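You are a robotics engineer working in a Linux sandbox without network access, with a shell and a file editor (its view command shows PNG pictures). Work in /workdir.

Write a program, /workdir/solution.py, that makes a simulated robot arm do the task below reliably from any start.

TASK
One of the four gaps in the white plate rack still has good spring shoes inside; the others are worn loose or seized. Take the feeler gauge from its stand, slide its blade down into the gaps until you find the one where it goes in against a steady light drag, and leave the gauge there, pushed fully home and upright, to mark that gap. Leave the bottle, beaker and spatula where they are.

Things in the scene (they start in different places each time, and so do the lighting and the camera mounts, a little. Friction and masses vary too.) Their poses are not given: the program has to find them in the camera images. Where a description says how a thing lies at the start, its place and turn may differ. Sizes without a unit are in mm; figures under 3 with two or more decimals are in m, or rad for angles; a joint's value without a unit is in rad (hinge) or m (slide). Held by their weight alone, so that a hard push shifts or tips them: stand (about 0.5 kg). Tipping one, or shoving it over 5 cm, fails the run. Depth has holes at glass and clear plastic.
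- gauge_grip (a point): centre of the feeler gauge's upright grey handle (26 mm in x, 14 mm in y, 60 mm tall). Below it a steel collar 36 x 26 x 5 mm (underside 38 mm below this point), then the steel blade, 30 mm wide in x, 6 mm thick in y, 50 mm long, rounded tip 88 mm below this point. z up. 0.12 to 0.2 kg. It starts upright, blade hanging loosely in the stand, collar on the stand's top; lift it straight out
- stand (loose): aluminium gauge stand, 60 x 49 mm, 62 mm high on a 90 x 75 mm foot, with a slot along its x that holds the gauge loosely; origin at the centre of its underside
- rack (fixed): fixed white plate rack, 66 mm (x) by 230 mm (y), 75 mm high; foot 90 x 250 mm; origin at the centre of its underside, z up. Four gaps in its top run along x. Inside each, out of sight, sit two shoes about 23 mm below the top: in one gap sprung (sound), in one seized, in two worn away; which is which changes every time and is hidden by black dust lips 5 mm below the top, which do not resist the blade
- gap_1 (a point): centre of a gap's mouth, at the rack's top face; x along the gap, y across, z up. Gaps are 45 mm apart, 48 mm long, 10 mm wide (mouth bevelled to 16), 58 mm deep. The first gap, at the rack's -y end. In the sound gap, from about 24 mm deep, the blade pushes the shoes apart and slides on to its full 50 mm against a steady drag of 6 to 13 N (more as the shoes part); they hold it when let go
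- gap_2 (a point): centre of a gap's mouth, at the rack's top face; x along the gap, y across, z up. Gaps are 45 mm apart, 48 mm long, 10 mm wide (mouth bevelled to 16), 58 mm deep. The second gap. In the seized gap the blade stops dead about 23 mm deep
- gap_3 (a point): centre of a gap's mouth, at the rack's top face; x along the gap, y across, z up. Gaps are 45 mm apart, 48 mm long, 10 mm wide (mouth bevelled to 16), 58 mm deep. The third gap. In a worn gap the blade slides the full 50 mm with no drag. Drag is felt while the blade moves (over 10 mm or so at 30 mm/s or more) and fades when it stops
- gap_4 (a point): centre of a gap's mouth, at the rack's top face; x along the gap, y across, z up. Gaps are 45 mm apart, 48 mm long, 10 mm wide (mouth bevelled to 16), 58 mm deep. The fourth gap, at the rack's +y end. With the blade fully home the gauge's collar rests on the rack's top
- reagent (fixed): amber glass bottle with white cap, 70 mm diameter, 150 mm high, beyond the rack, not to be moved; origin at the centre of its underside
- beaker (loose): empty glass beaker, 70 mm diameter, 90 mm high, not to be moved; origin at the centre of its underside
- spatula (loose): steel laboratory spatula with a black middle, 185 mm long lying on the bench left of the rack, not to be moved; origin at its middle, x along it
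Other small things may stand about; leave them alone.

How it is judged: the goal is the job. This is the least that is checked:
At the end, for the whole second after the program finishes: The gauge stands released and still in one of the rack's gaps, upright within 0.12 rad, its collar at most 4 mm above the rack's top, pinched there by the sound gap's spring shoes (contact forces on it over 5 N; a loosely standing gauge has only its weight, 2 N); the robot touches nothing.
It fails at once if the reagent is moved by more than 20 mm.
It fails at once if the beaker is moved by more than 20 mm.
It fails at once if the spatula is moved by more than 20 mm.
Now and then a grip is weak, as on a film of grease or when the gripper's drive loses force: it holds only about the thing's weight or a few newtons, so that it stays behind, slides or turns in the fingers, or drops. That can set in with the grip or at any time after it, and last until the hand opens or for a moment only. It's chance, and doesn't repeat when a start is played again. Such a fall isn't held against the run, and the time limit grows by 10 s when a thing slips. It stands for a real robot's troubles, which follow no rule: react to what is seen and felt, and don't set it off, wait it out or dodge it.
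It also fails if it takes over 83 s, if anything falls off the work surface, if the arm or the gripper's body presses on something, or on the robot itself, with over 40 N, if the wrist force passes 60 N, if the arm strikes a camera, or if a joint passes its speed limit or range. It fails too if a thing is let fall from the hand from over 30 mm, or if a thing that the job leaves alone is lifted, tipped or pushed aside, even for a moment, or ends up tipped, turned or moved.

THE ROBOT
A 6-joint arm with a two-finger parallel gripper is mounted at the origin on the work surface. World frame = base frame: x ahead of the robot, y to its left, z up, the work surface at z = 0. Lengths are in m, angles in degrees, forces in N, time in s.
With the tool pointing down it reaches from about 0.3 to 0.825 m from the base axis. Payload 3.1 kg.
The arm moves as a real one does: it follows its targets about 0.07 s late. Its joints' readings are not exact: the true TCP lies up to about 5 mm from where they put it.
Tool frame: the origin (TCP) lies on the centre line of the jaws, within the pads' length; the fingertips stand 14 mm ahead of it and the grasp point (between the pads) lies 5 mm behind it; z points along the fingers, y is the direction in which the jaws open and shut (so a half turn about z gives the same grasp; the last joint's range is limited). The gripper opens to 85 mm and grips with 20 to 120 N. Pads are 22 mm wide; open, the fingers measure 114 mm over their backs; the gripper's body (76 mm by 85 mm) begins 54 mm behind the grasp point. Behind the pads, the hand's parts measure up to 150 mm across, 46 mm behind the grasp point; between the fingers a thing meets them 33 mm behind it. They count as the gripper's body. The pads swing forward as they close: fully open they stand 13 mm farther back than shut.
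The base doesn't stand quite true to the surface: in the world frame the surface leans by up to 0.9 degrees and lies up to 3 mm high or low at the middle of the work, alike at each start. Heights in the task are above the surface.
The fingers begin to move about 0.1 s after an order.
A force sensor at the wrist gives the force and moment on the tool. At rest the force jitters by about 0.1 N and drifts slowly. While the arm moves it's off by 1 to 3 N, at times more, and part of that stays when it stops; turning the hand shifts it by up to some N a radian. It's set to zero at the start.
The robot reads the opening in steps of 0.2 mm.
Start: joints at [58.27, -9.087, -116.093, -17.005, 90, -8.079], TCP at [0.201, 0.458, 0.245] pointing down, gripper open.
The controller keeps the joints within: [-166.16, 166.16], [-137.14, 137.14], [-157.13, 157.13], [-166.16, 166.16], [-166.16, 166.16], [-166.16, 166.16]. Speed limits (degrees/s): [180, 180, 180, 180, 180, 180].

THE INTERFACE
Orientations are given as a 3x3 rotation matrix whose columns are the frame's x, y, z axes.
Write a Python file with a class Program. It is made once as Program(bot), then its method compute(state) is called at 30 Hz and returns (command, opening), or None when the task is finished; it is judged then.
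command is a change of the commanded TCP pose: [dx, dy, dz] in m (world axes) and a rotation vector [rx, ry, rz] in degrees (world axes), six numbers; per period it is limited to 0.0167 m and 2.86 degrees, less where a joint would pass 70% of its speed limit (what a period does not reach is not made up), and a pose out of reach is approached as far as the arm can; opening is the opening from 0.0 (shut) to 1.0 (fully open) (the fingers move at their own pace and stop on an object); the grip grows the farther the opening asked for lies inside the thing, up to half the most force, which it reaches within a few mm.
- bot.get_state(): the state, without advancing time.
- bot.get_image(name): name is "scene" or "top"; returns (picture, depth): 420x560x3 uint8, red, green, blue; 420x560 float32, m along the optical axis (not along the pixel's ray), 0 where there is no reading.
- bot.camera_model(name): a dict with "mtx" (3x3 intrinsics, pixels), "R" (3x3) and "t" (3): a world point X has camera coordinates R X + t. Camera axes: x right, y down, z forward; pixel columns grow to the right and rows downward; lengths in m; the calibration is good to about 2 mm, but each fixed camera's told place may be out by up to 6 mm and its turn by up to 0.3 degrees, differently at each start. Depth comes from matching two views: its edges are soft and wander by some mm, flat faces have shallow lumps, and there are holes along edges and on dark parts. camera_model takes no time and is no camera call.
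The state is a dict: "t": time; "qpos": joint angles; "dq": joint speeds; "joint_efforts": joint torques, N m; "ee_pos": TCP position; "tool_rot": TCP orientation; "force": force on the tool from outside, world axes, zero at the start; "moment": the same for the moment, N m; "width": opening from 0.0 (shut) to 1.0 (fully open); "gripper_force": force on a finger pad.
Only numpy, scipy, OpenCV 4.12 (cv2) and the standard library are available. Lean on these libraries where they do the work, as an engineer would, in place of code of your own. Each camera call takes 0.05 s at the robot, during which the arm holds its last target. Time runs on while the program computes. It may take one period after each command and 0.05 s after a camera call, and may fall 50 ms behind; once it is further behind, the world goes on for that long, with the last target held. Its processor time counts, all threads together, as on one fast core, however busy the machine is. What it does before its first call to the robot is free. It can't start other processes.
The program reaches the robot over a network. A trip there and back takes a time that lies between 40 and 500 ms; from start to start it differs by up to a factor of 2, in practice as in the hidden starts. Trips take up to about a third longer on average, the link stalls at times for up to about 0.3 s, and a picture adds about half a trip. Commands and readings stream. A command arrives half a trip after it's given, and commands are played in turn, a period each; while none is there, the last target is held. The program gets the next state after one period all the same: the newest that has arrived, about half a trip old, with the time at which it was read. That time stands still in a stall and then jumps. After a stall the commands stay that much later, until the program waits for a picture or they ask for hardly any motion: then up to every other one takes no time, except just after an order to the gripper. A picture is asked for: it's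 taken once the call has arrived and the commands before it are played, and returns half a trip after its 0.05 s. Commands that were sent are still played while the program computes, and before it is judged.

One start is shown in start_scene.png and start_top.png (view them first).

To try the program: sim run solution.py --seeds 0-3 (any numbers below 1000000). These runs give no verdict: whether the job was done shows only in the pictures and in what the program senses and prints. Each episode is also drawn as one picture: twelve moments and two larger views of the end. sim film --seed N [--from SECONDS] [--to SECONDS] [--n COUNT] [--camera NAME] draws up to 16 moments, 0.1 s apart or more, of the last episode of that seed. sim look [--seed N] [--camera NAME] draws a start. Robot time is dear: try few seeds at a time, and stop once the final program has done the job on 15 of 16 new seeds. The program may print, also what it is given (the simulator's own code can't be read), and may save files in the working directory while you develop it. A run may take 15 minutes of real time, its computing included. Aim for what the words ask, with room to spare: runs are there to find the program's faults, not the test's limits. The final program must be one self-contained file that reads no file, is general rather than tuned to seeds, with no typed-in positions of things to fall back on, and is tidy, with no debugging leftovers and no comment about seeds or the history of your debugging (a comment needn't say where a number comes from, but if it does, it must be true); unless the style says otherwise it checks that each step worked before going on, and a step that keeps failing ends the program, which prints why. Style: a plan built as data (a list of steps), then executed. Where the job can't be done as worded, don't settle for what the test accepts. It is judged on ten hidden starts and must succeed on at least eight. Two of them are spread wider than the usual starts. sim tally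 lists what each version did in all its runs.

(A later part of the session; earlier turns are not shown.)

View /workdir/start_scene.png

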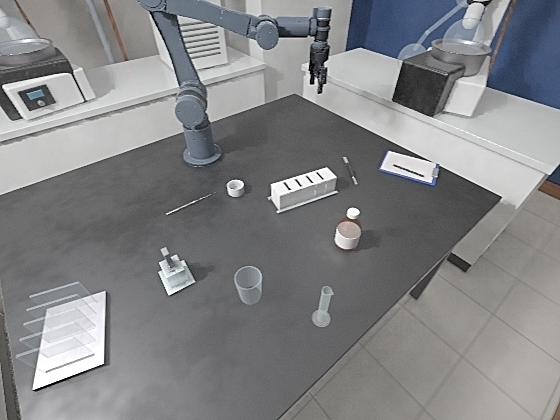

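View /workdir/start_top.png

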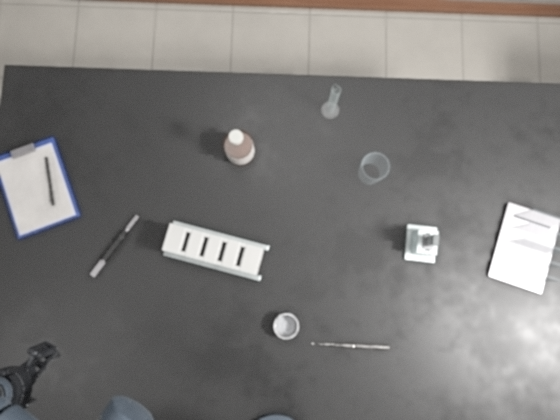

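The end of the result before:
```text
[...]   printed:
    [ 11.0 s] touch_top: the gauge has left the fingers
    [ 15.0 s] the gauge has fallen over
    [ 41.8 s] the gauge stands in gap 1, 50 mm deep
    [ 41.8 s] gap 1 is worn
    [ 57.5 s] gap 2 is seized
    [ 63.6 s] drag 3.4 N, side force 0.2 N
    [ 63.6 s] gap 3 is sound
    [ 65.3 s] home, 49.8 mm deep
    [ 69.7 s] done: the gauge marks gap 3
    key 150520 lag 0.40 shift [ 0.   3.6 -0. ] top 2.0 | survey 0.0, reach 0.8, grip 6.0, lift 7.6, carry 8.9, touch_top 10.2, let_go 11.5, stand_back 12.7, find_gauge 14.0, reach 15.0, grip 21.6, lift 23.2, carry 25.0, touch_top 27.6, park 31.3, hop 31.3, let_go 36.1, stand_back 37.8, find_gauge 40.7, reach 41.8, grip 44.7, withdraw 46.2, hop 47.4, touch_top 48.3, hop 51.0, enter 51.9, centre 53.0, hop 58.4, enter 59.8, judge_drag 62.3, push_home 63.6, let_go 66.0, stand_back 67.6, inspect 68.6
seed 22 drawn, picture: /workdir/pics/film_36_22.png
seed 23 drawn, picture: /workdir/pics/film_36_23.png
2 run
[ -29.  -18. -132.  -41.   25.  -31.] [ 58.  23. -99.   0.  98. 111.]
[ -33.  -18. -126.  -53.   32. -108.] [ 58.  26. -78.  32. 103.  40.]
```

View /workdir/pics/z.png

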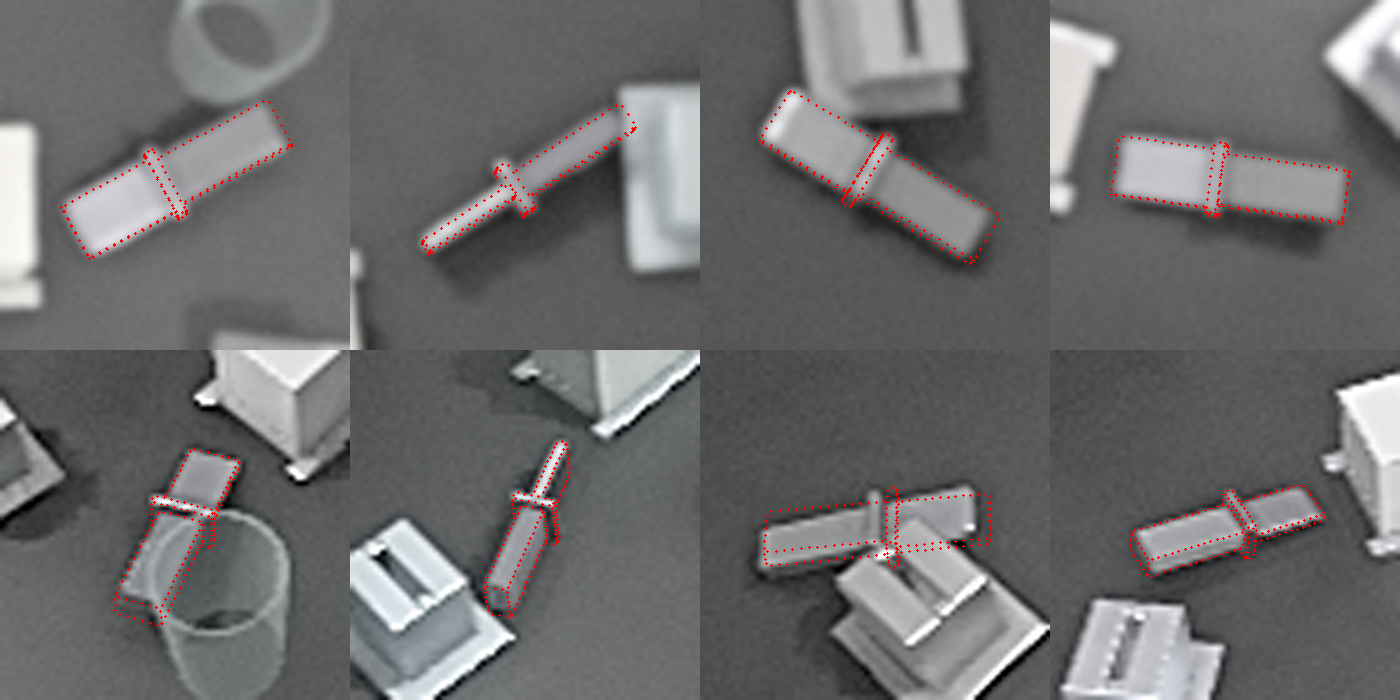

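```bash
cd /workdir; sed -n 1,330p solution.py
```

```bash
cd /workdir; sed -n '331,$p' solution.py; awk 'length>115' solution.py
```

```text
"""Mark the plate rack's sound gap with the feeler gauge.

The cameras find the stand and the rack to some millimetres; the rack's top and the walls of a
gap are then found by touch. Each gap is tried with a stroke down and up. The gauge is pushed
home in the gap that drags, let go, and checked with the cameras.

The job is a list of steps (see make_plan). A step that fails raises Trouble and the plan is made
anew from what is known by then: a gauge that has slid is let go in a gap and gripped again, and
one that has fallen is first stood up in a gap. Units are m, rad, N and s.
"""
from collections import Counter, deque, namedtuple

import cv2
import numpy as np
from scipy import ndimage, optimize
from scipy.spatial.transform import Rotation

PERIOD = 1 / 30
MOST_SHIFT, MOST_TWIST = 0.016, 0.048           # per period
LATE = 74.0                     # after this there is no time for the last look
OUT_OF_TIME = 92.0
MOST_FAILURES = 3               # of any one step
CAMERAS = ("top", "scene")
X, Y, Z = np.eye(3)
POINTING_DOWN = np.diag([1.0, -1.0, -1.0])
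START_TCP = np.array([0.201, 0.458, 0.245])     # as commanded; the first readings lie some mm off it

# Things, as boxes (size in x, size in y, bottom, top) about their own z axis.
STAND_TOP, RACK_TOP = 0.062, 0.075
BLADE_LENGTH = 0.050
GAUGE_LENGTH = 0.118
GAUGE = [(0.026, 0.014, 0.055, GAUGE_LENGTH), (0.036, 0.026, BLADE_LENGTH, 0.055),
         (0.030, 0.006, 0.0, BLADE_LENGTH)]     # the origin is the blade's tip
# A lying gauge's roll, and the height of its axis at the tip and at the collar.
FLAT, ON_EDGE = (np.pi / 2, 0.003, 0.013), (0.0, 0.015, 0.018)
STAND = [(0.090, 0.075, 0.0, 0.006), (0.060, 0.049, 0.006, STAND_TOP), (0.026, 0.014, 0.067, 0.130)]
RACK = [(0.090, 0.250, 0.0, 0.006), (0.066, 0.230, 0.006, RACK_TOP)]
GAP_Y = 0.045 * (np.arange(4) - 1.5)
LANDING_Y = GAP_Y - [0.0275, 0.0225, 0.0225, 0.0225]    # the flat top before each gap
SHOE_DEPTH = 0.024
HANDLE_BLUR = 0.007             # soft depth edges show the handle's small top this much too low

# Handling.
FULL_OPENING = 0.085
READY_OPENING = 0.066
TIP_TO_TCP = 0.100              # a high grip, which leaves room between handle and palm
FIRM_GRIP = 45.0
TRAVEL_HEIGHT = 0.24            # of the empty hand's TCP
CARRY_CLEARANCE = 0.038         # more than the gauge can slide down and still be held
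TALLEST_THING = 0.16
HOVER = 0.006
SOUND_DRAG, WORN_DRAG = 1.0, 0.6
WALL_FRICTION = 0.3
STROKE = (0.031, 0.043)         # depths between which the drag is measured
SIDE_STIFFNESS = 2300.0         # N/m
MOUTH_SEARCH = [(0, 0), (0, 0.010), (0, -0.010), (0.010, 0), (-0.010, 0), (0, 0.018), (0, -0.018)]

# The hand, opened for a lying gauge, as boxes in the tool frame; then the wrist.
HAND = [(0.024, 0.082, -0.030, 0.014), (0.042, 0.135, -0.110, -0.030), (0.076, 0.085, -0.160, -0.059),
        (0.100, 0.100, -0.330, -0.160)]


class Trouble(Exception):
    """A step did not work."""


class Pose(namedtuple("Pose", "R origin")):
    def at(self, local):
        """World coordinates of points given in this frame."""
        return np.asarray(local) @ self.R.T + self.origin

    def local(self, world):
        return (world - self.origin) @ self.R

    def then(self, inner):
        """The world pose of a pose given in this frame."""
        return Pose(self.R @ inner.R, self.at(inner.origin))


# How to hold the gauge: its pose, the tool's orientation in its frame, and the TCP's place on its axis.
Grasp = namedtuple("Grasp", "gauge hand along", defaults=[POINTING_DOWN, TIP_TO_TCP])
UPRIGHT = Pose(np.eye(3), np.zeros(3))


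def turn(rotvec):
    return Rotation.from_rotvec(rotvec).as_matrix()


def bearing(vector):
    return np.arctan2(vector[1], vector[0])


def mean_pose(poses):
    return Pose(Rotation.from_matrix([p.R for p in poses]).mean().as_matrix(),
                np.mean([p.origin for p in poses], axis=0))


def corners(boxes):
    return (np.array([[-x / 2, -y / 2, bottom] for x, y, bottom, _ in boxes]),
            np.array([[x / 2, y / 2, top] for x, y, _, top in boxes]))


# ---------------------------------------------------------------- seeing

class View:
    """One picture with its depth, and the bench's plane as this camera sees it."""

    def __init__(self, picture, depth, model, plane=None):
        self.K, self.R, self.t = (np.asarray(model[key], float) for key in ("mtx", "R", "t"))
        self.eye = -self.R.T @ self.t
        shade = np.log(cv2.cvtColor(picture, cv2.COLOR_RGB2GRAY).astype(np.float32) + 20)
        self.gradient = [ndimage.gaussian_filter(shade, 1.0, order=o) for o in ((0, 1), (1, 0))]
        v, u = np.indices(depth.shape)
        self.rays = np.stack([u, v, np.ones_like(u)], -1) @ (np.linalg.inv(self.K).T @ self.R)
        self.points = self.eye + self.rays * depth[..., None]
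        self.holes = depth <= 0
        reach = np.hypot(self.points[..., 0], self.points[..., 1])
        self.valid = ~self.holes & (reach > 0.2) & (reach < 0.9) & (self.points[..., 0] > 0.1)
        self.plane = self.fit_plane() if plane is None else plane
        self.height = self.points[..., 2] - self.bench_z(self.points)

    def fit_plane(self):
        points = self.points[::3, ::3][self.valid[::3, ::3]]
        basis = np.c_[points[:, :2], np.ones(len(points))]
        plane = np.zeros(3)
        for band in (0.03, 0.012, 0.007, 0.006):
            near = abs(points[:, 2] - basis @ plane) < band
            plane = np.linalg.lstsq(basis[near], points[near, 2], rcond=None)[0]
        return plane

    def bench_z(self, points):
        return points[..., :2] @ self.plane[:2] + self.plane[2]

    def standing(self, x, y, yaw):
        """The pose of a thing that stands on the bench."""
        lean = turn([self.plane[1], -self.plane[0], 0])
        return Pose(lean @ turn(yaw * Z), np.array([x, y, self.bench_z(np.array([x, y]))]))

    def project(self, points):
        image = (points @ self.R.T + self.t) @ self.K.T
        return image[..., :2] / image[..., 2:]

    def blobs(self, mask, least):
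        """Points and heights of each connected part of the mask."""
        closed = cv2.morphologyEx((mask & self.valid).astype(np.uint8), cv2.MORPH_CLOSE, np.ones((3, 3)))
        count, labels, stats, _ = cv2.connectedComponentsWithStats(closed)
        for label in range(1, count):
            if stats[label, cv2.CC_STAT_AREA] >= least:
                part = (labels == label) & self.valid
                yield self.points[part], self.height[part]

    def obstacles(self):
        """Points of the things that stand on the bench; glass is known only by its holes in the depth."""
        solid = self.valid & (self.height > 0.035) & (self.height < TALLEST_THING + 0.02)
        glass = self.rays[ndimage.binary_opening(self.holes, np.ones((5, 5)))][::2]
        return np.vstack([self.points[solid] * [1, 1, share] for share in (1.0, 0.7, 0.4)]
                         + [self.eye + glass * (z - self.eye[2]) / glass[:, 2:] for z in (0.03, 0.06, 0.10)])

    def outline(self, boxes, pose):
        """Samples of the boxes' visible edges: local points, image normals, edge membership."""
        low, high = corners(boxes)
        starts, spans = [], []
        for a, b in zip(low, high):
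            for axis, i, j in np.ndindex(3, 2, 2):
                starts.append(np.where(np.insert([i, j], axis, 0), b, a))
                spans.append((b - a) * np.eye(3)[axis])
        counts = [int(np.linalg.norm(span) / 0.004) for span in spans]
        edge = np.repeat(np.arange(len(spans)), counts)
        share = np.concatenate([(np.arange(n) + 0.5) / max(n, 1) for n in counts])
        spans = np.array(spans)[edge]
        points = np.array(starts)[edge] + spans * share[:, None]
        rays = pose.local(self.eye) - points
        near, far = (low[:, None] + 1e-4 - points) / rays, (high[:, None] - 1e-4 - points) / rays
        hidden = (np.minimum(near, far).max(-1).clip(0) < np.maximum(near, far).min(-1)).any(0)
        points, spans, edge = points[~hidden], spans[~hidden], edge[~hidden]
        along = self.project(pose.at(points + 0.01 * spans)) - self.project(pose.at(points))
        normals = along[:, ::-1] * [1, -1] / np.linalg.norm(along, axis=1, keepdims=True)
        return points, normals, edge[:, None] == np.unique(edge)

    def contrast(self, outline, pose, shifts=np.zeros((1, 3))):
        """Mean contrast across an outline's edges, for each shift of the pose."""
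        points, normals, membership = outline
        pixels = self.project(pose.at(points) + shifts[:, None]).astype(np.float32)
        across = sum(cv2.remap(g, pixels, None, cv2.INTER_CUBIC) * n
                     for g, n in zip(self.gradient, normals.T))
        return abs(across @ membership).sum(1) / len(points)


def grid(span, step=0.002):
    ticks = np.arange(-span, span + step / 2, step)
    return np.stack(np.meshgrid(ticks, ticks, [0.0]), -1).reshape(-1, 3)


def fit_edges(view, boxes, xy, yaws, rest, span):
    """Match the edges of a thing that rests on the bench; returns the contrast and (x, y, yaw)."""
    def pose_at(place):
        return view.standing(*place).then(rest)

    shifts, tries = grid(span), []
    for yaw in yaws:
        pose = pose_at([*xy, yaw])
        scores = view.contrast(view.outline(boxes, pose), pose, shifts)
        tries.append((scores.max(), *(xy + shifts[scores.argmax(), :2]), yaw))
    start, steps = np.array(max(tries)[1:]), np.array([0.002, 0.002, 0.03])
    outline = view.outline(boxes, pose_at(start))
    best = optimize.minimize(lambda q: -view.contrast(outline, pose_at(start + q * steps))[0], np.zeros(3),
                             method="Nelder-Mead", options=dict(initial_simplex=np.eye(4, 3, -1), xatol=0.05))
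    return -best.fun, start + best.x * steps


def locate(views, boxes, guesses):
    """A thing's pose in each view, from the best of the guesses (xy, yaws, way of resting), or None."""
    top, scene = views
    fits = [(*fit_edges(top, boxes, *guess, 0.014), guess[2]) for guess in guesses]
    if not fits:
        return None
    _, first, rest = max(fits, key=lambda fit: fit[0])
    _, second = fit_edges(scene, boxes, first[:2], [first[2]], rest, 0.022)
    if abs(second[2] - first[2]) > np.radians(3):
        second = first
    return [top.standing(*first).then(rest), scene.standing(*second).then(rest)]


def find_stand(views):
    """The stand with the gauge in it."""
    guesses = []
    for points, heights in views[0].blobs(views[0].height > 0.045, 150):
        size = max(cv2.minAreaRect(points[:, :2].astype(np.float32))[1])
        if size < 0.1 and 0.108 < np.percentile(heights, 98) < 0.14 \
                and np.mean(abs(heights - STAND_TOP) < 0.012) > 0.3:
            handle = np.median(points[heights > 0.1, :2], axis=0)
            guesses.append((handle, np.radians(np.arange(-90, 90, 6)), UPRIGHT))
    return locate(views, STAND, guesses)


def find_rack(views):
    guesses = []
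    for points, _ in views[0].blobs(abs(views[0].height - RACK_TOP) < 0.012, 1000):
        centre, size, angle = cv2.minAreaRect(points[:, :2].astype(np.float32))
        if abs(max(size) - 0.23) < 0.03 and abs(min(size) - 0.066) < 0.025:
            yaw = (angle + (0 if size[1] > size[0] else 90) + 90) % 180 - 90
            guesses.append((np.array(centre), np.radians(yaw + np.arange(-4, 5, 2)), UPRIGHT))
    return locate(views, RACK, guesses)


def find_gauge_in_rack(views, racks):
    """The gap that the gauge stands in and how deep its blade is, or None."""
    tops = []
    for view, rack in zip(views, racks):
        points = rack.local(view.points[view.valid])
        points = points[(abs(points[:, 0]) < 0.033) & (abs(points[:, 1]) < 0.1)
                        & (points[:, 2] > RACK_TOP + 0.042) & (points[:, 2] < RACK_TOP + GAUGE_LENGTH)]
        if len(points) >= 20:
            tops.append(np.median(points[np.argsort(points[:, 2])[-20:]], axis=0))
    if not tops:
        return None
    _, y, z = np.mean(tops, axis=0)
    depth = RACK_TOP + GAUGE_LENGTH - (z + HANDLE_BLUR)
    return int(np.argmin(abs(GAP_Y - y))), min(depth, BLADE_LENGTH)


def find_fallen_gauge(views, first_top):
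    """The gauge lying on its tip and collar, flat or on edge, where at first there was nothing."""
    top = views[0]
    risen = np.where(top.valid & first_top.valid, top.height - first_top.height, 0)
    risen = ndimage.binary_opening(cv2.medianBlur(risen.astype(np.float32), 5) > 0.011, np.ones((5, 5)))
    guesses = []
    for points, heights in top.blobs(risen & (top.height < RACK_TOP + 0.045), 120):
        centre = points[:, :2].mean(axis=0)
        axis = np.linalg.svd(points[:, :2] - centre, full_matrices=False)[2][0]
        along = (points[:, :2] - centre) @ axis
        if not 0.045 < np.ptp(along) < 0.14:
            continue
        floor = RACK_TOP if np.median(heights) > RACK_TOP else 0.0
        higher_end = np.sign(np.polyfit(along, heights, 1)[0])
        # Flat, the handle is plainly the higher end; on edge it may be either.
        for way, (roll, tip, collar) in ((higher_end, FLAT), (1, ON_EDGE), (-1, ON_EDGE)):
            R = turn((np.pi / 2 - np.arctan2(collar - tip, BLADE_LENGTH)) * Y) @ turn(roll * Z)
            rest = Pose(R, np.array([-GAUGE_LENGTH / 2, 0, floor + tip]))
            middle = centre + ((way * along).max() - GAUGE_LENGTH / 2) * way * axis
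            guesses.append((middle, bearing(way * axis) + np.radians(np.arange(-12, 13, 4)), rest))
    return locate(views, GAUGE, guesses)


def clearance(boxes, pose, obstacles):
    """The least distance from the boxes to any of the obstacles' points; negative inside."""
    low, high = corners(boxes)
    points = pose.local(obstacles)
    return np.maximum(low[:, None] - points, points - high[:, None]).max(-1).min(initial=1.0)


def way_is_clear(obstacles, start, end):
    """Whether the gauge can pass from start to end just above the rack's height."""
    tall = obstacles[obstacles[:, 2] > RACK_TOP + 0.02, :2]
    tall = tall[np.linalg.norm(tall - start[:2], axis=1) > 0.03]    # not the gauge itself
    line = np.linspace(start[:2], end[:2], 40)
    return np.linalg.norm(tall[:, None] - line, axis=-1).min(initial=1.0) > 0.04


def grasp_lying(gauge, obstacles):
    """A grasp with the hand leaning towards the handle's end, so that it can turn the gauge upright."""
    own = np.all(abs(gauge.local(obstacles) - GAUGE_LENGTH / 2 * Z) < [0.026, 0.034, 0.067], axis=1)
    obstacles = obstacles[~own]
    heading = bearing(gauge.R[:, 2])
    half_turn = np.pi * (np.cos(heading - bearing(gauge.origin)) < 0)   # keeps the last joint near its middle
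    options = []
    for lean in np.radians([34, 24, 14]):
        R = turn(heading * Z) @ turn(lean * Y) @ turn(half_turn * Z) @ POINTING_DOWN
        for along in (0.100, 0.088, 0.076):
            tool = Pose(R, gauge.at(along * Z))
            if np.hypot(*tool.at(-0.28 * Z)[:2]) < 0.82:    # the wrist's reach
                room = clearance(HAND, tool, obstacles)
                options.append((min(room, 0.012), lean, along, Grasp(gauge, gauge.R.T @ R, along)))
    best = max(options, key=lambda option: option[:3], default=None)
    if best is None or best[0] < 0:
        raise Trouble("there is no room for the hand where the gauge lies")
    return best[-1]


# ---------------------------------------------------------------- moving

def smooth(seconds):
    """The share of a move that is done after each period."""
    return (1 - np.cos(np.linspace(0, np.pi, round(seconds / PERIOD) + 1)[1:])) / 2


class Arm:
    """Motions, as generators that advance the goal by one period per yield."""

    def __init__(self, state):
```

```text
        self.history = deque([state], maxlen=150)
        self.clock = state["t"]
        self.lag = 0.6          # from giving a command to seeing its effect
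        self.zero = np.zeros(3)
        self.opening = FULL_OPENING
        R, position = np.array(state["tool_rot"]), np.array(state["ee_pos"])
        if np.linalg.norm(position - START_TCP) < 0.012:
            R, position = turn(bearing(R[:, 0]) * Z) @ POINTING_DOWN, START_TCP
        self.goal = self.sent = Pose(R, position)

    def update(self, state):
        self.clock = max(self.clock + PERIOD, state["t"])
        if state["t"] > self.state["t"]:
            self.history.append(state)

    def command(self):
        """The step towards the goal; what is too much for one period is kept for the next."""
        shift = self.goal.origin - self.sent.origin
        twist = Rotation.from_matrix(self.goal.R @ self.sent.R.T).as_rotvec()
        share = 1 / max(1.0, np.linalg.norm(shift) / MOST_SHIFT, np.linalg.norm(twist) / MOST_TWIST)
        self.sent = Pose(turn(share * twist) @ self.sent.R, self.sent.origin + share * shift)
        return np.r_[share * shift, np.degrees(share * twist)], self.opening / FULL_OPENING

    @property
    def state(self):
        return self.history[-1]

    @property
    def position(self):
        return self.state["ee_pos"]

    @property
    def width(self):
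        return self.state["width"] * FULL_OPENING

    def force(self, samples=3):
        return np.median([s["force"] for s in list(self.history)[-samples:]], axis=0) - self.zero

    def tare(self):
        self.zero = self.zero + self.force(9)

    def stiffness(self, way):
        """N/m along a direction; up and down the arm gets softer as it reaches out."""
        upright = 2300.0 / np.hypot(*self.position[:2])
        return upright if abs(way[2]) > 0.7 else SIDE_STIFFNESS

    def pause(self, seconds):
        for _ in range(round(seconds / PERIOD)):
            yield

    def catch_up(self, extra=0.0):
        """Wait until the readings show the effect of all commands so far."""
        until = self.clock + self.lag + extra
        while self.state["t"] < until:
            yield

    def move(self, position, R=None, speed=0.2, least=0.4):
        """A smooth straight move at this mean speed; it does not wait for the arm."""
        start = self.goal
        twist = np.zeros(3) if R is None else Rotation.from_matrix(R @ start.R.T).as_rotvec()
        seconds = max(np.linalg.norm(position - start.origin) / speed, np.linalg.norm(twist) / 0.8, least)
        for share in smooth(seconds):
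            self.goal = Pose(turn(share * twist) @ start.R, start.origin + share * (position - start.origin))
            yield

    def swing(self, position, R, speed=0.3):
        """Like move, but in an arc around the base, which keeps the arm within its reach."""
        start = self.goal
        angle = bearing(position) - bearing(start.origin)
        end = turn(-angle * Z) @ position
        twist = Rotation.from_matrix(R @ start.R.T).as_rotvec()
        radius = max(np.hypot(*position[:2]), np.hypot(*start.origin[:2]))
        length = np.hypot(np.linalg.norm(end - start.origin), angle * radius)
        for share in smooth(max(length / speed, np.linalg.norm(twist - angle * Z) / 0.8, 0.4)):
            self.goal = Pose(turn(share * twist) @ start.R,
                             turn(share * angle * Z) @ (start.origin + share * (end - start.origin)))
            yield

    def arrive(self, within=0.003):
        """Wait for the arm to reach its goal."""
        until = self.clock + self.lag + 1.2
        while (miss := np.linalg.norm(self.position - self.goal.origin)) > within:
            if self.state["t"] > until:
                if miss > 0.008:
                    if np.linalg.norm(self.force()) < 8:    # not blocked: the goal was out of reach
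                        self.goal = self.sent = Pose(np.array(self.state["tool_rot"]), np.array(self.position))
                    raise Trouble(f"the arm stopped {miss * 1000:.0f} mm short of its goal")
                return
            yield

    def feel(self, target, stop, most, slack=0.002):
        """Move towards a target; True if a force `stop` resists on the way.

        The goal never leads the last reading by more than would press with the force `most`,
        however late the readings are. The move ends once the arm is within `slack` of the target.
        """
        start = self.goal.origin
        distance = np.linalg.norm(target - start)
        way = (target - start) / max(distance, 1e-9)
        lead = most / self.stiffness(way)
        step = lead / self.lag * PERIOD
        done, moved_at = 0.0, self.clock
        while -self.force() @ way < stop:
            reached = (self.position - start) @ way
            ahead = min(done + step, reached + lead, distance)
            if ahead > done + step / 10 or ahead == distance > done:
                done, moved_at = ahead, self.clock
                self.goal = Pose(self.goal.R, start + done * way)
            elif done == distance and reached > distance - slack:
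                return False
            elif self.state["t"] > moved_at + self.lag + 0.5:
                return done < distance
            yield
        return True

    def fingers(self, opening, seconds):
        for self.opening in np.linspace(self.opening, opening, round(seconds / PERIOD) + 1)[1:]:
            yield


# ---------------------------------------------------------------- the job

Step = namedtuple("Step", "action arguments optional", defaults=[(), False])

LOOK_AGAIN = [Step("let_go"), Step("rise"), Step("stand_back"), Step("find_gauge")]
PICK_UP = [Step("reach"), Step("grip")]
CARRY_TO_RACK = [Step("lift"), Step("carry"), Step("touch_top")]
TAKE_FROM_GAP = [Step("withdraw"), Step("touch_top")]
FINISH = [Step("push_home"), Step("let_go"), Step("rise"), Step("stand_back", optional=True),
          Step("inspect", optional=True), Step("finish")]


class Program:
    def __init__(self, bot):
        self.bot = bot
        self.arm = Arm(bot.get_state())
        self.first_views = None
        self.racks = None       # the rack as each camera sees it
        self.rack = None        # and where the arm finds it
        self.obstacles = None
        self.grasp = None       # None while the gauge has to be looked for
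        self.holding = False
        self.in_gap = None      # the gap that the blade is known to be in
        self.top_z = None       # TCP height in the rack's frame with the tip on the rack's top
        self.centred = False    # whether a gap's walls have been felt
        self.verdicts = {}
        self.unconfirmed = None  # a gap without drag, until the gauge is known to have come out of it
        self.finished = False
        self.run = self.execute()

    def compute(self, state):
        self.arm.update(state)
        try:
            next(self.run)
        except StopIteration:
            return None
        return self.arm.command()

    # The plan.

    def make_plan(self):
        """The steps to take next, as far as they can be foreseen."""
        if self.rack is None:
            return [Step("survey")]
        if self.grasp is None:
            return LOOK_AGAIN
        if self.holding:
            fetch = CARRY_TO_RACK
        else:
            fetch = PICK_UP + (CARRY_TO_RACK if self.in_gap is None else TAKE_FROM_GAP)
        if self.askew():
            return fetch + [Step("park")] + LOOK_AGAIN + [Step("judge_parked")]
        return fetch + [Step("test_gap", (gap,)) for gap in self.untested()] + FINISH

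    def execute(self):
        failures = Counter()
        while not self.finished:
            for step in self.make_plan():
                if self.arm.clock > OUT_OF_TIME:
                    self.say("giving up: out of time")
                    return
                try:
                    yield from self.perform(step)
                except Trouble as trouble:
                    self.say(f"{step.action}: {trouble}")
                    failures[step] += 1
                    yield from self.ease_off()
                    if failures[step] >= MOST_FAILURES:
                        self.say(f"giving up, as {step.action} keeps failing")
                        return
                    self.forget_doubts()
                    break

    def forget_doubts(self):
        """After trouble, drop what a slipping grip may have falsified."""
        self.verdicts = {gap: kind for gap, kind in self.verdicts.items()
                         if kind != "sound" and gap != self.unconfirmed}
        if not self.untested():
            self.verdicts = {gap: kind for gap, kind in self.verdicts.items() if kind == "seized"}
        if not self.untested():
            self.verdicts = {}
        if not self.holding or self.in_gap is not None:
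            self.grasp = None

    def perform(self, step):
        if step.optional and self.arm.clock > LATE:
            self.say(f"no time to {step.action}")
            return
        for _ in getattr(self, step.action)(*step.arguments):
            yield
            if self.holding and self.arm.width < 0.007:
                self.holding = False
                raise Trouble("the gauge has left the fingers")

    def say(self, text):
        print(f"[{self.arm.clock:5.1f} s] {text}")

    # Helpers.

    def look(self):
        began = self.bot.get_state()["t"]
        pictures = [self.bot.get_image(name) for name in CAMERAS]
        self.arm.update(self.bot.get_state())
        planes = [view.plane for view in self.first_views] if self.first_views else [None, None]
        return [View(*picture, self.bot.camera_model(name), plane)
                for name, picture, plane in zip(CAMERAS, pictures, planes)], self.arm.state["t"] - began

    def record(self, gap, verdict):
        self.verdicts[gap] = verdict
        self.say(f"gap {gap + 1} is {verdict}")

    def untested(self):
        return [gap for gap in range(len(GAP_Y)) if gap not in self.verdicts]

    def landing(self):
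        return LANDING_Y[self.untested()[0]]

    def askew(self):
        """Whether the grasp is one of a lying gauge."""
        return self.grasp.gauge.R[2, 2] < 0.7

    def grasp_in_stand(self, stands):
        return Grasp(mean_pose(stands).then(Pose(np.eye(3), (STAND_TOP - BLADE_LENGTH) * Z)))

    def blade_at(self, y, depth, x=0.0):
        """The TCP position that puts the blade's tip this deep under the rack's top."""
        return self.rack.at([x, y, self.top_z - depth])

    def depth(self, position=None):
        return self.top_z - self.rack.local(self.arm.position if position is None else position)[2]

    def rack_force(self, samples=3):
        return self.arm.force(samples) @ self.rack.R

    def shift_rack(self, x, y):
        self.rack = Pose(self.rack.R, self.rack.at([x, y, 0]))

    def ease_off(self):
        """Stop, and take the load off whatever the hand presses on."""
        yield from self.arm.catch_up(0.1)
        if np.linalg.norm(self.arm.position - self.arm.goal.origin) > 0.002:
            yield from self.arm.move(self.arm.position)

    # The steps.

    def survey(self):
        arm = self.arm
        views, seconds = self.look()
        yield
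        arm.lag = np.clip(seconds / len(CAMERAS) + 0.05, 0.3, 0.8)
        stands, self.racks = find_stand(views), find_rack(views)
        if stands is None or self.racks is None:
            raise Trouble(f"the {'stand' if stands is None else 'rack'} is not to be seen")
        self.first_views, self.obstacles = views, views[0].obstacles()
        self.rack = mean_pose(self.racks)
        self.grasp = self.grasp_in_stand(stands)

    def reach(self):
        arm, (gauge, hand, along) = self.arm, self.grasp
        tool = gauge.then(Pose(hand, along * Z))
        arm.opening = 0.050 if self.askew() else READY_OPENING
        yield from arm.swing(np.r_[tool.origin[:2], max(TRAVEL_HEIGHT - 0.03, tool.origin[2] + 0.06)], tool.R)
        yield from arm.move(tool.origin + (0.028 if self.askew() else 0.042) * Z, speed=0.12)
        yield from arm.arrive(0.005)
        arm.tare()
        if self.askew():
            met = yield from arm.feel(tool.origin, 6, 32)
            if met and arm.position[2] - tool.origin[2] < 0.008:    # the fingertips are on the bench
                yield from arm.move(arm.position + 0.003 * Z)
                yield from arm.catch_up()
        else:
            yield from arm.move(tool.origin, speed=0.06)
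            yield from arm.arrive()
        if np.linalg.norm(arm.force()) > 6:
            raise Trouble("the fingers have met something")

    def grip(self):
        arm = self.arm
        handle = abs(self.grasp.hand[:2, 1]) @ GAUGE[0][:2]     # its width between the jaws
        for _ in range(MOST_FAILURES):
            yield from arm.fingers(handle + 0.016, 0.3)
            yield from arm.fingers(handle - 0.004, 0.6)
            yield from arm.fingers(0.0, 0.1)
            yield from arm.catch_up(0.15)
            if abs(arm.width - handle) > 0.005:
                raise Trouble(f"the fingers closed to {arm.width * 1000:.0f} mm, not on the handle")
            if arm.state["gripper_force"] > FIRM_GRIP:
                self.holding = True
                return
            self.say(f"the pads press with only {arm.state['gripper_force']:.0f} N: gripping again")
            yield from arm.fingers(handle + 0.016, 0.2)
            yield from arm.pause(0.3)
        raise Trouble("the grip stays weak")

    def lift(self):
        arm = self.arm
        over_rack = np.all(abs(self.rack.local(arm.position)[:2]) < [0.033, 0.115])
        clear = not self.askew() and (
            over_rack or way_is_clear(self.obstacles, arm.position, self.rack.at(self.landing() * Y)))
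        height = (RACK_TOP + CARRY_CLEARANCE if clear else TALLEST_THING + 0.01) + self.grasp.along
        rise = max(height - self.rack.local(arm.goal.origin)[2], 0.0)
        yield from arm.move(arm.goal.origin + rise * self.rack.R[:, 2], speed=0.09 + rise / 4)
        yield from arm.arrive(0.008)
        self.in_gap = None

    def carry(self):
        """Bring the gauge over the rack, upright, with its blade along the gaps."""
        arm = self.arm
        height = self.rack.local(arm.goal.origin)[2]
        turns = [self.rack.R @ turn(half * Z) @ self.grasp.hand for half in (0, np.pi)]
        R = max(turns, key=lambda R: R[:, 1] @ arm.goal.R[:, 1]) if self.askew() else turns[0]
        yield from arm.move(self.rack.at([0, self.landing(), height]), R, least=0.9)
        low = RACK_TOP + CARRY_CLEARANCE + self.grasp.along
        if height > low + 0.005:
            yield from arm.move(self.rack.at([0, self.landing(), low]), speed=0.1)
        yield from arm.arrive(0.005)

    def withdraw(self):
        """Draw a newly gripped gauge out of its gap and bring it over the flat."""
        self.top_z = RACK_TOP + self.grasp.along
        yield from self.arm.move(self.blade_at(GAP_Y[self.in_gap], -2 * HOVER), speed=0.06)
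        self.in_gap = None
        yield from self.arm.pause(0.15)
        yield from self.hop(self.landing(), 2 * HOVER)

    def touch_top(self):
        """Learn the height of the blade's tip from the rack's top."""
        arm, y = self.arm, self.landing()
        self.top_z = RACK_TOP + self.grasp.along
        arm.tare()
        touched = (yield from arm.feel(self.blade_at(y, -0.006), 6, 36, slack=np.inf)) \
            or (yield from arm.feel(self.blade_at(y, 0.034), 6, 24))
        if not touched:
            raise Trouble("the blade has not met the rack's top")
        yield from arm.pause(0.2)
        self.top_z -= self.depth()
        yield from arm.move(self.blade_at(y, -HOVER))
        yield from arm.arrive(0.004)

    def park(self):
        """Stand a gauge that is held askew in a gap, to be gripped anew from above."""
        gap = self.untested()[0]
        yield from self.hop(GAP_Y[gap])
        x, y = yield from self.find_mouth(gap)
        yield from self.arm.feel(self.blade_at(GAP_Y[gap] + y, SHOE_DEPTH + 0.002, x), 8, 24)
        if self.depth() < 0.016:
            raise Trouble(f"the blade sticks in gap {gap + 1}")
        yield from self.ease_off()
        self.holding, self.grasp = False, None

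    def judge_parked(self):
        """Shoes would have held the parked gauge up: if it has sunk home, the gap is worn."""
        sunk = RACK_TOP - self.rack.local(self.grasp.gauge.origin)[2]
        if self.in_gap is not None and sunk > BLADE_LENGTH - 0.006 and len(self.untested()) > 1:
            self.record(self.in_gap, "worn")
        yield

    def test_gap(self, gap):
        if "sound" in self.verdicts.values():
            return
        arm, y = self.arm, GAP_Y[gap]
        yield from self.hop(y)
        yield from self.enter(gap)
        self.unconfirmed = None
        if (yield from arm.feel(self.blade_at(y, STROKE[0]), 15, 28, slack=0.004)):
            if abs(self.depth() - SHOE_DEPTH) > 0.0035:
                raise Trouble(f"stopped {self.depth() * 1000:.0f} mm deep: the gauge has slid in the fingers")
            verdict = "seized"
        else:
            verdict = yield from self.judge_drag(y)
            self.unconfirmed = gap
        self.record(gap, verdict)
        if verdict != "sound":
            yield from arm.move(self.blade_at(y, -HOVER), speed=0.05)
            self.in_gap = None
            yield from arm.pause(0.15)

    def hop(self, y, height=HOVER):
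        """Pass low over the rack's top; a gauge that has slid down catches in its gap."""
        if (yield from self.arm.feel(self.blade_at(y, -height), 8, 38, slack=0.004)):
            raise Trouble("the blade has caught on the rack")

    def find_mouth(self, gap):
        """Dip the blade into a gap; returns how far the gap lies from where it was expected."""
        arm, y = self.arm, GAP_Y[gap]
        search = deque(MOUTH_SEARCH)
        place = np.array(search.popleft(), float)
        for _ in range(len(MOUTH_SEARCH) + 3):
            arm.tare()
            if not (yield from arm.feel(self.blade_at(y + place[1], 0.010, place[0]), 3, 28, slack=0.005)):
                return place
            yield from arm.pause(0.25)
            _, side, up = self.rack_force()
            if self.depth() > 0.005 and up < 5:     # the bevel has led it in
                return place + [0, side / SIDE_STIFFNESS]
            if abs(side) > max(0.5 * up, 1.5):      # on the bevel, which pushes towards the gap
                place[1] += 0.004 * np.sign(side)
            elif search:
                place = np.array(search.popleft(), float)
            else:
                break
            yield from arm.move(arm.goal.origin + (self.depth(arm.goal.origin) + HOVER) * self.rack.R[:, 2])
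            yield from arm.move(self.blade_at(y + place[1], -HOVER, place[0]))
            yield from arm.catch_up()
        raise Trouble(f"the mouth of gap {gap + 1} is not to be found")

    def enter(self, gap):
        """Bring the blade into the middle of a gap, to just above the shoes."""
        place = yield from self.find_mouth(gap)
        self.shift_rack(*place)
        if not self.centred or place.any():
            yield from self.centre(GAP_Y[gap])
        self.in_gap = gap
        yield from self.arm.move(self.blade_at(GAP_Y[gap], SHOE_DEPTH - 0.003), speed=0.04, least=0.2)

    def centre(self, y):
        """Feel both walls of the gap and take their middle for the gap's place."""
        arm, depth, walls = self.arm, 0.014, []
        yield from arm.move(self.blade_at(y, depth), least=0.2)
        for side in (1, -1):
            if not (yield from arm.feel(self.blade_at(y + side * 0.014, depth), 2.5, 13)):
                raise Trouble("no wall beside the blade: it is not in the gap")
            walls.append(self.rack.local(arm.position)[1] + self.rack_force()[1] / (4 * SIDE_STIFFNESS))
            yield from arm.move(self.blade_at(walls[-1] - side * 0.002, depth), least=0.2)
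        self.shift_rack(0, np.mean(walls) - y)
        self.centred = True
        yield from arm.move(self.blade_at(y, depth), least=0.2)

    def judge_drag(self, y):
        """Tell the shoes' drag from none, and from the rub of a wall."""
        for _ in range(3):
            drag, side = yield from self.stroke(y)
            self.say(f"drag {drag:.1f} N, side force {np.linalg.norm(side):.1f} N")
            if drag - WALL_FRICTION * np.linalg.norm(side) > SOUND_DRAG:
                return "sound"
            self.shift_rack(*np.clip(side / SIDE_STIFFNESS, -0.002, 0.002))
            if drag < WORN_DRAG:
                return "worn"
        return "sound" if drag > SOUND_DRAG else "worn"

    def stroke(self, y):
        """Slide down and up between the shoes; returns the drag and the mean side force.

        Half the difference of the two ways leaves out the sensor's bias and the gauge's weight.
        """
        arm = self.arm
        began = arm.state["t"]
        yield from arm.move(self.blade_at(y, STROKE[1]), speed=0.035, least=0.3)
        yield from arm.pause(0.15)
        yield from arm.move(self.blade_at(y, STROKE[0] - 0.003), speed=0.035)
        yield from arm.catch_up(-0.1)
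        until = arm.clock + 0.6
        while self.depth() > STROKE[0] + 0.002 and arm.state["t"] < until:
            yield
        states = [s for s in arm.history if s["t"] > began]
        depths = np.array([self.depth(s["ee_pos"]) for s in states])
        forces = np.array([s["force"] - arm.zero for s in states]) @ self.rack.R
        rates = np.gradient(depths, [s["t"] for s in states])
        between = (depths > STROKE[0] - 0.001) & (depths < STROKE[1] - 0.001)
        down, up = forces[between & (rates > 0.008)], forces[between & (rates < -0.008)]
        if min(len(down), len(up)) < 2 or forces[:, 2].max() > 22:
            raise Trouble("the stroke was blocked: the gauge has slid in the fingers")
        down, up = np.median(down, axis=0), np.median(up, axis=0)
        return (down[2] - up[2]) / 2, (down[:2] + up[:2]) / 2

    def push_home(self):
        """The collar must meet the rack's top firmly, at the blade's length."""
        arm = self.arm
        if self.in_gap is None:
            self.unconfirmed = None
            raise Trouble("none of the gaps dragged")
        y = GAP_Y[self.in_gap]
        yield from arm.move(self.blade_at(y, STROKE[1]), speed=0.035)
        stopped = yield from arm.feel(self.blade_at(y, BLADE_LENGTH + 0.007), 14, 26)
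        if not stopped or abs(self.depth() - BLADE_LENGTH) > 0.0025:
            raise Trouble(f"no firm stop at the blade's length ({self.depth() * 1000:.0f} mm deep): "
                          "the gauge has slid in the fingers")
        self.say(f"home, {self.depth() * 1000:.1f} mm deep")
        # The grip fades under a light load, which lets the collar settle flat.
        yield from arm.move(self.blade_at(y, self.depth() + 12 / arm.stiffness(Z)), least=0.2)
        self.holding = False
        yield from arm.fingers(0.016, 0.5)

    def let_go(self):
        arm = self.arm
        if self.holding and self.depth(arm.goal.origin) < SHOE_DEPTH - 0.002:
            yield from arm.feel(self.blade_at(GAP_Y[self.in_gap], SHOE_DEPTH), 8, 24)
            yield from self.ease_off()
        self.holding, self.in_gap = False, None
        yield from arm.fingers(READY_OPENING, 0.4)
        yield from arm.catch_up()
        if arm.width < 0.03:
            yield from arm.catch_up()
        if arm.width < 0.03:
            raise Trouble("the fingers have not opened")

    def rise(self):
        arm = self.arm
        yield from arm.move(np.r_[arm.goal.origin[:2], max(TRAVEL_HEIGHT, arm.goal.origin[2])], speed=0.14)

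    def stand_back(self):
        """Swing out of both cameras' view of the rack and the stand."""
        aside = turn((bearing(self.rack.at(GAP_Y[-1] * Y)) + 0.4) * Z) @ [0.45, 0, TRAVEL_HEIGHT]
        yield from self.arm.swing(aside, self.rack.R @ POINTING_DOWN)

    def find_gauge(self):
        views, _ = self.look()
        yield
        if found := find_gauge_in_rack(views, self.racks):
            gap, depth = found
            self.say(f"the gauge stands in gap {gap + 1}, {depth * 1000:.0f} mm deep")
            self.grasp = Grasp(Pose(self.rack.R, self.rack.at([0, GAP_Y[gap], RACK_TOP - depth])))
            self.in_gap = gap
        elif stands := find_stand(views):
            self.say("the gauge is in its stand")
            self.grasp = self.grasp_in_stand(stands)
        elif fallen := find_fallen_gauge(views, self.first_views[0]):
            self.say("the gauge has fallen over")
            self.grasp = grasp_lying(mean_pose(fallen), views[0].obstacles())
        else:
            raise Trouble("the gauge is not to be seen")

    def inspect(self):
        """A coarse check that the gauge has stayed where it was pushed."""
        views, _ = self.look()
        yield
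        found = find_gauge_in_rack(views, self.racks)
        if found is None or self.verdicts.get(found[0]) != "sound":
            raise Trouble("the gauge is not in the sound gap")
        if found[1] < BLADE_LENGTH - 0.009:
            raise Trouble(f"the gauge stands only {found[1] * 1000:.0f} mm deep")

    def finish(self):
        gap = next(gap for gap, kind in self.verdicts.items() if kind == "sound")
        self.say(f"done: the gauge marks gap {gap + 1}")
        self.finished = True
        yield
```

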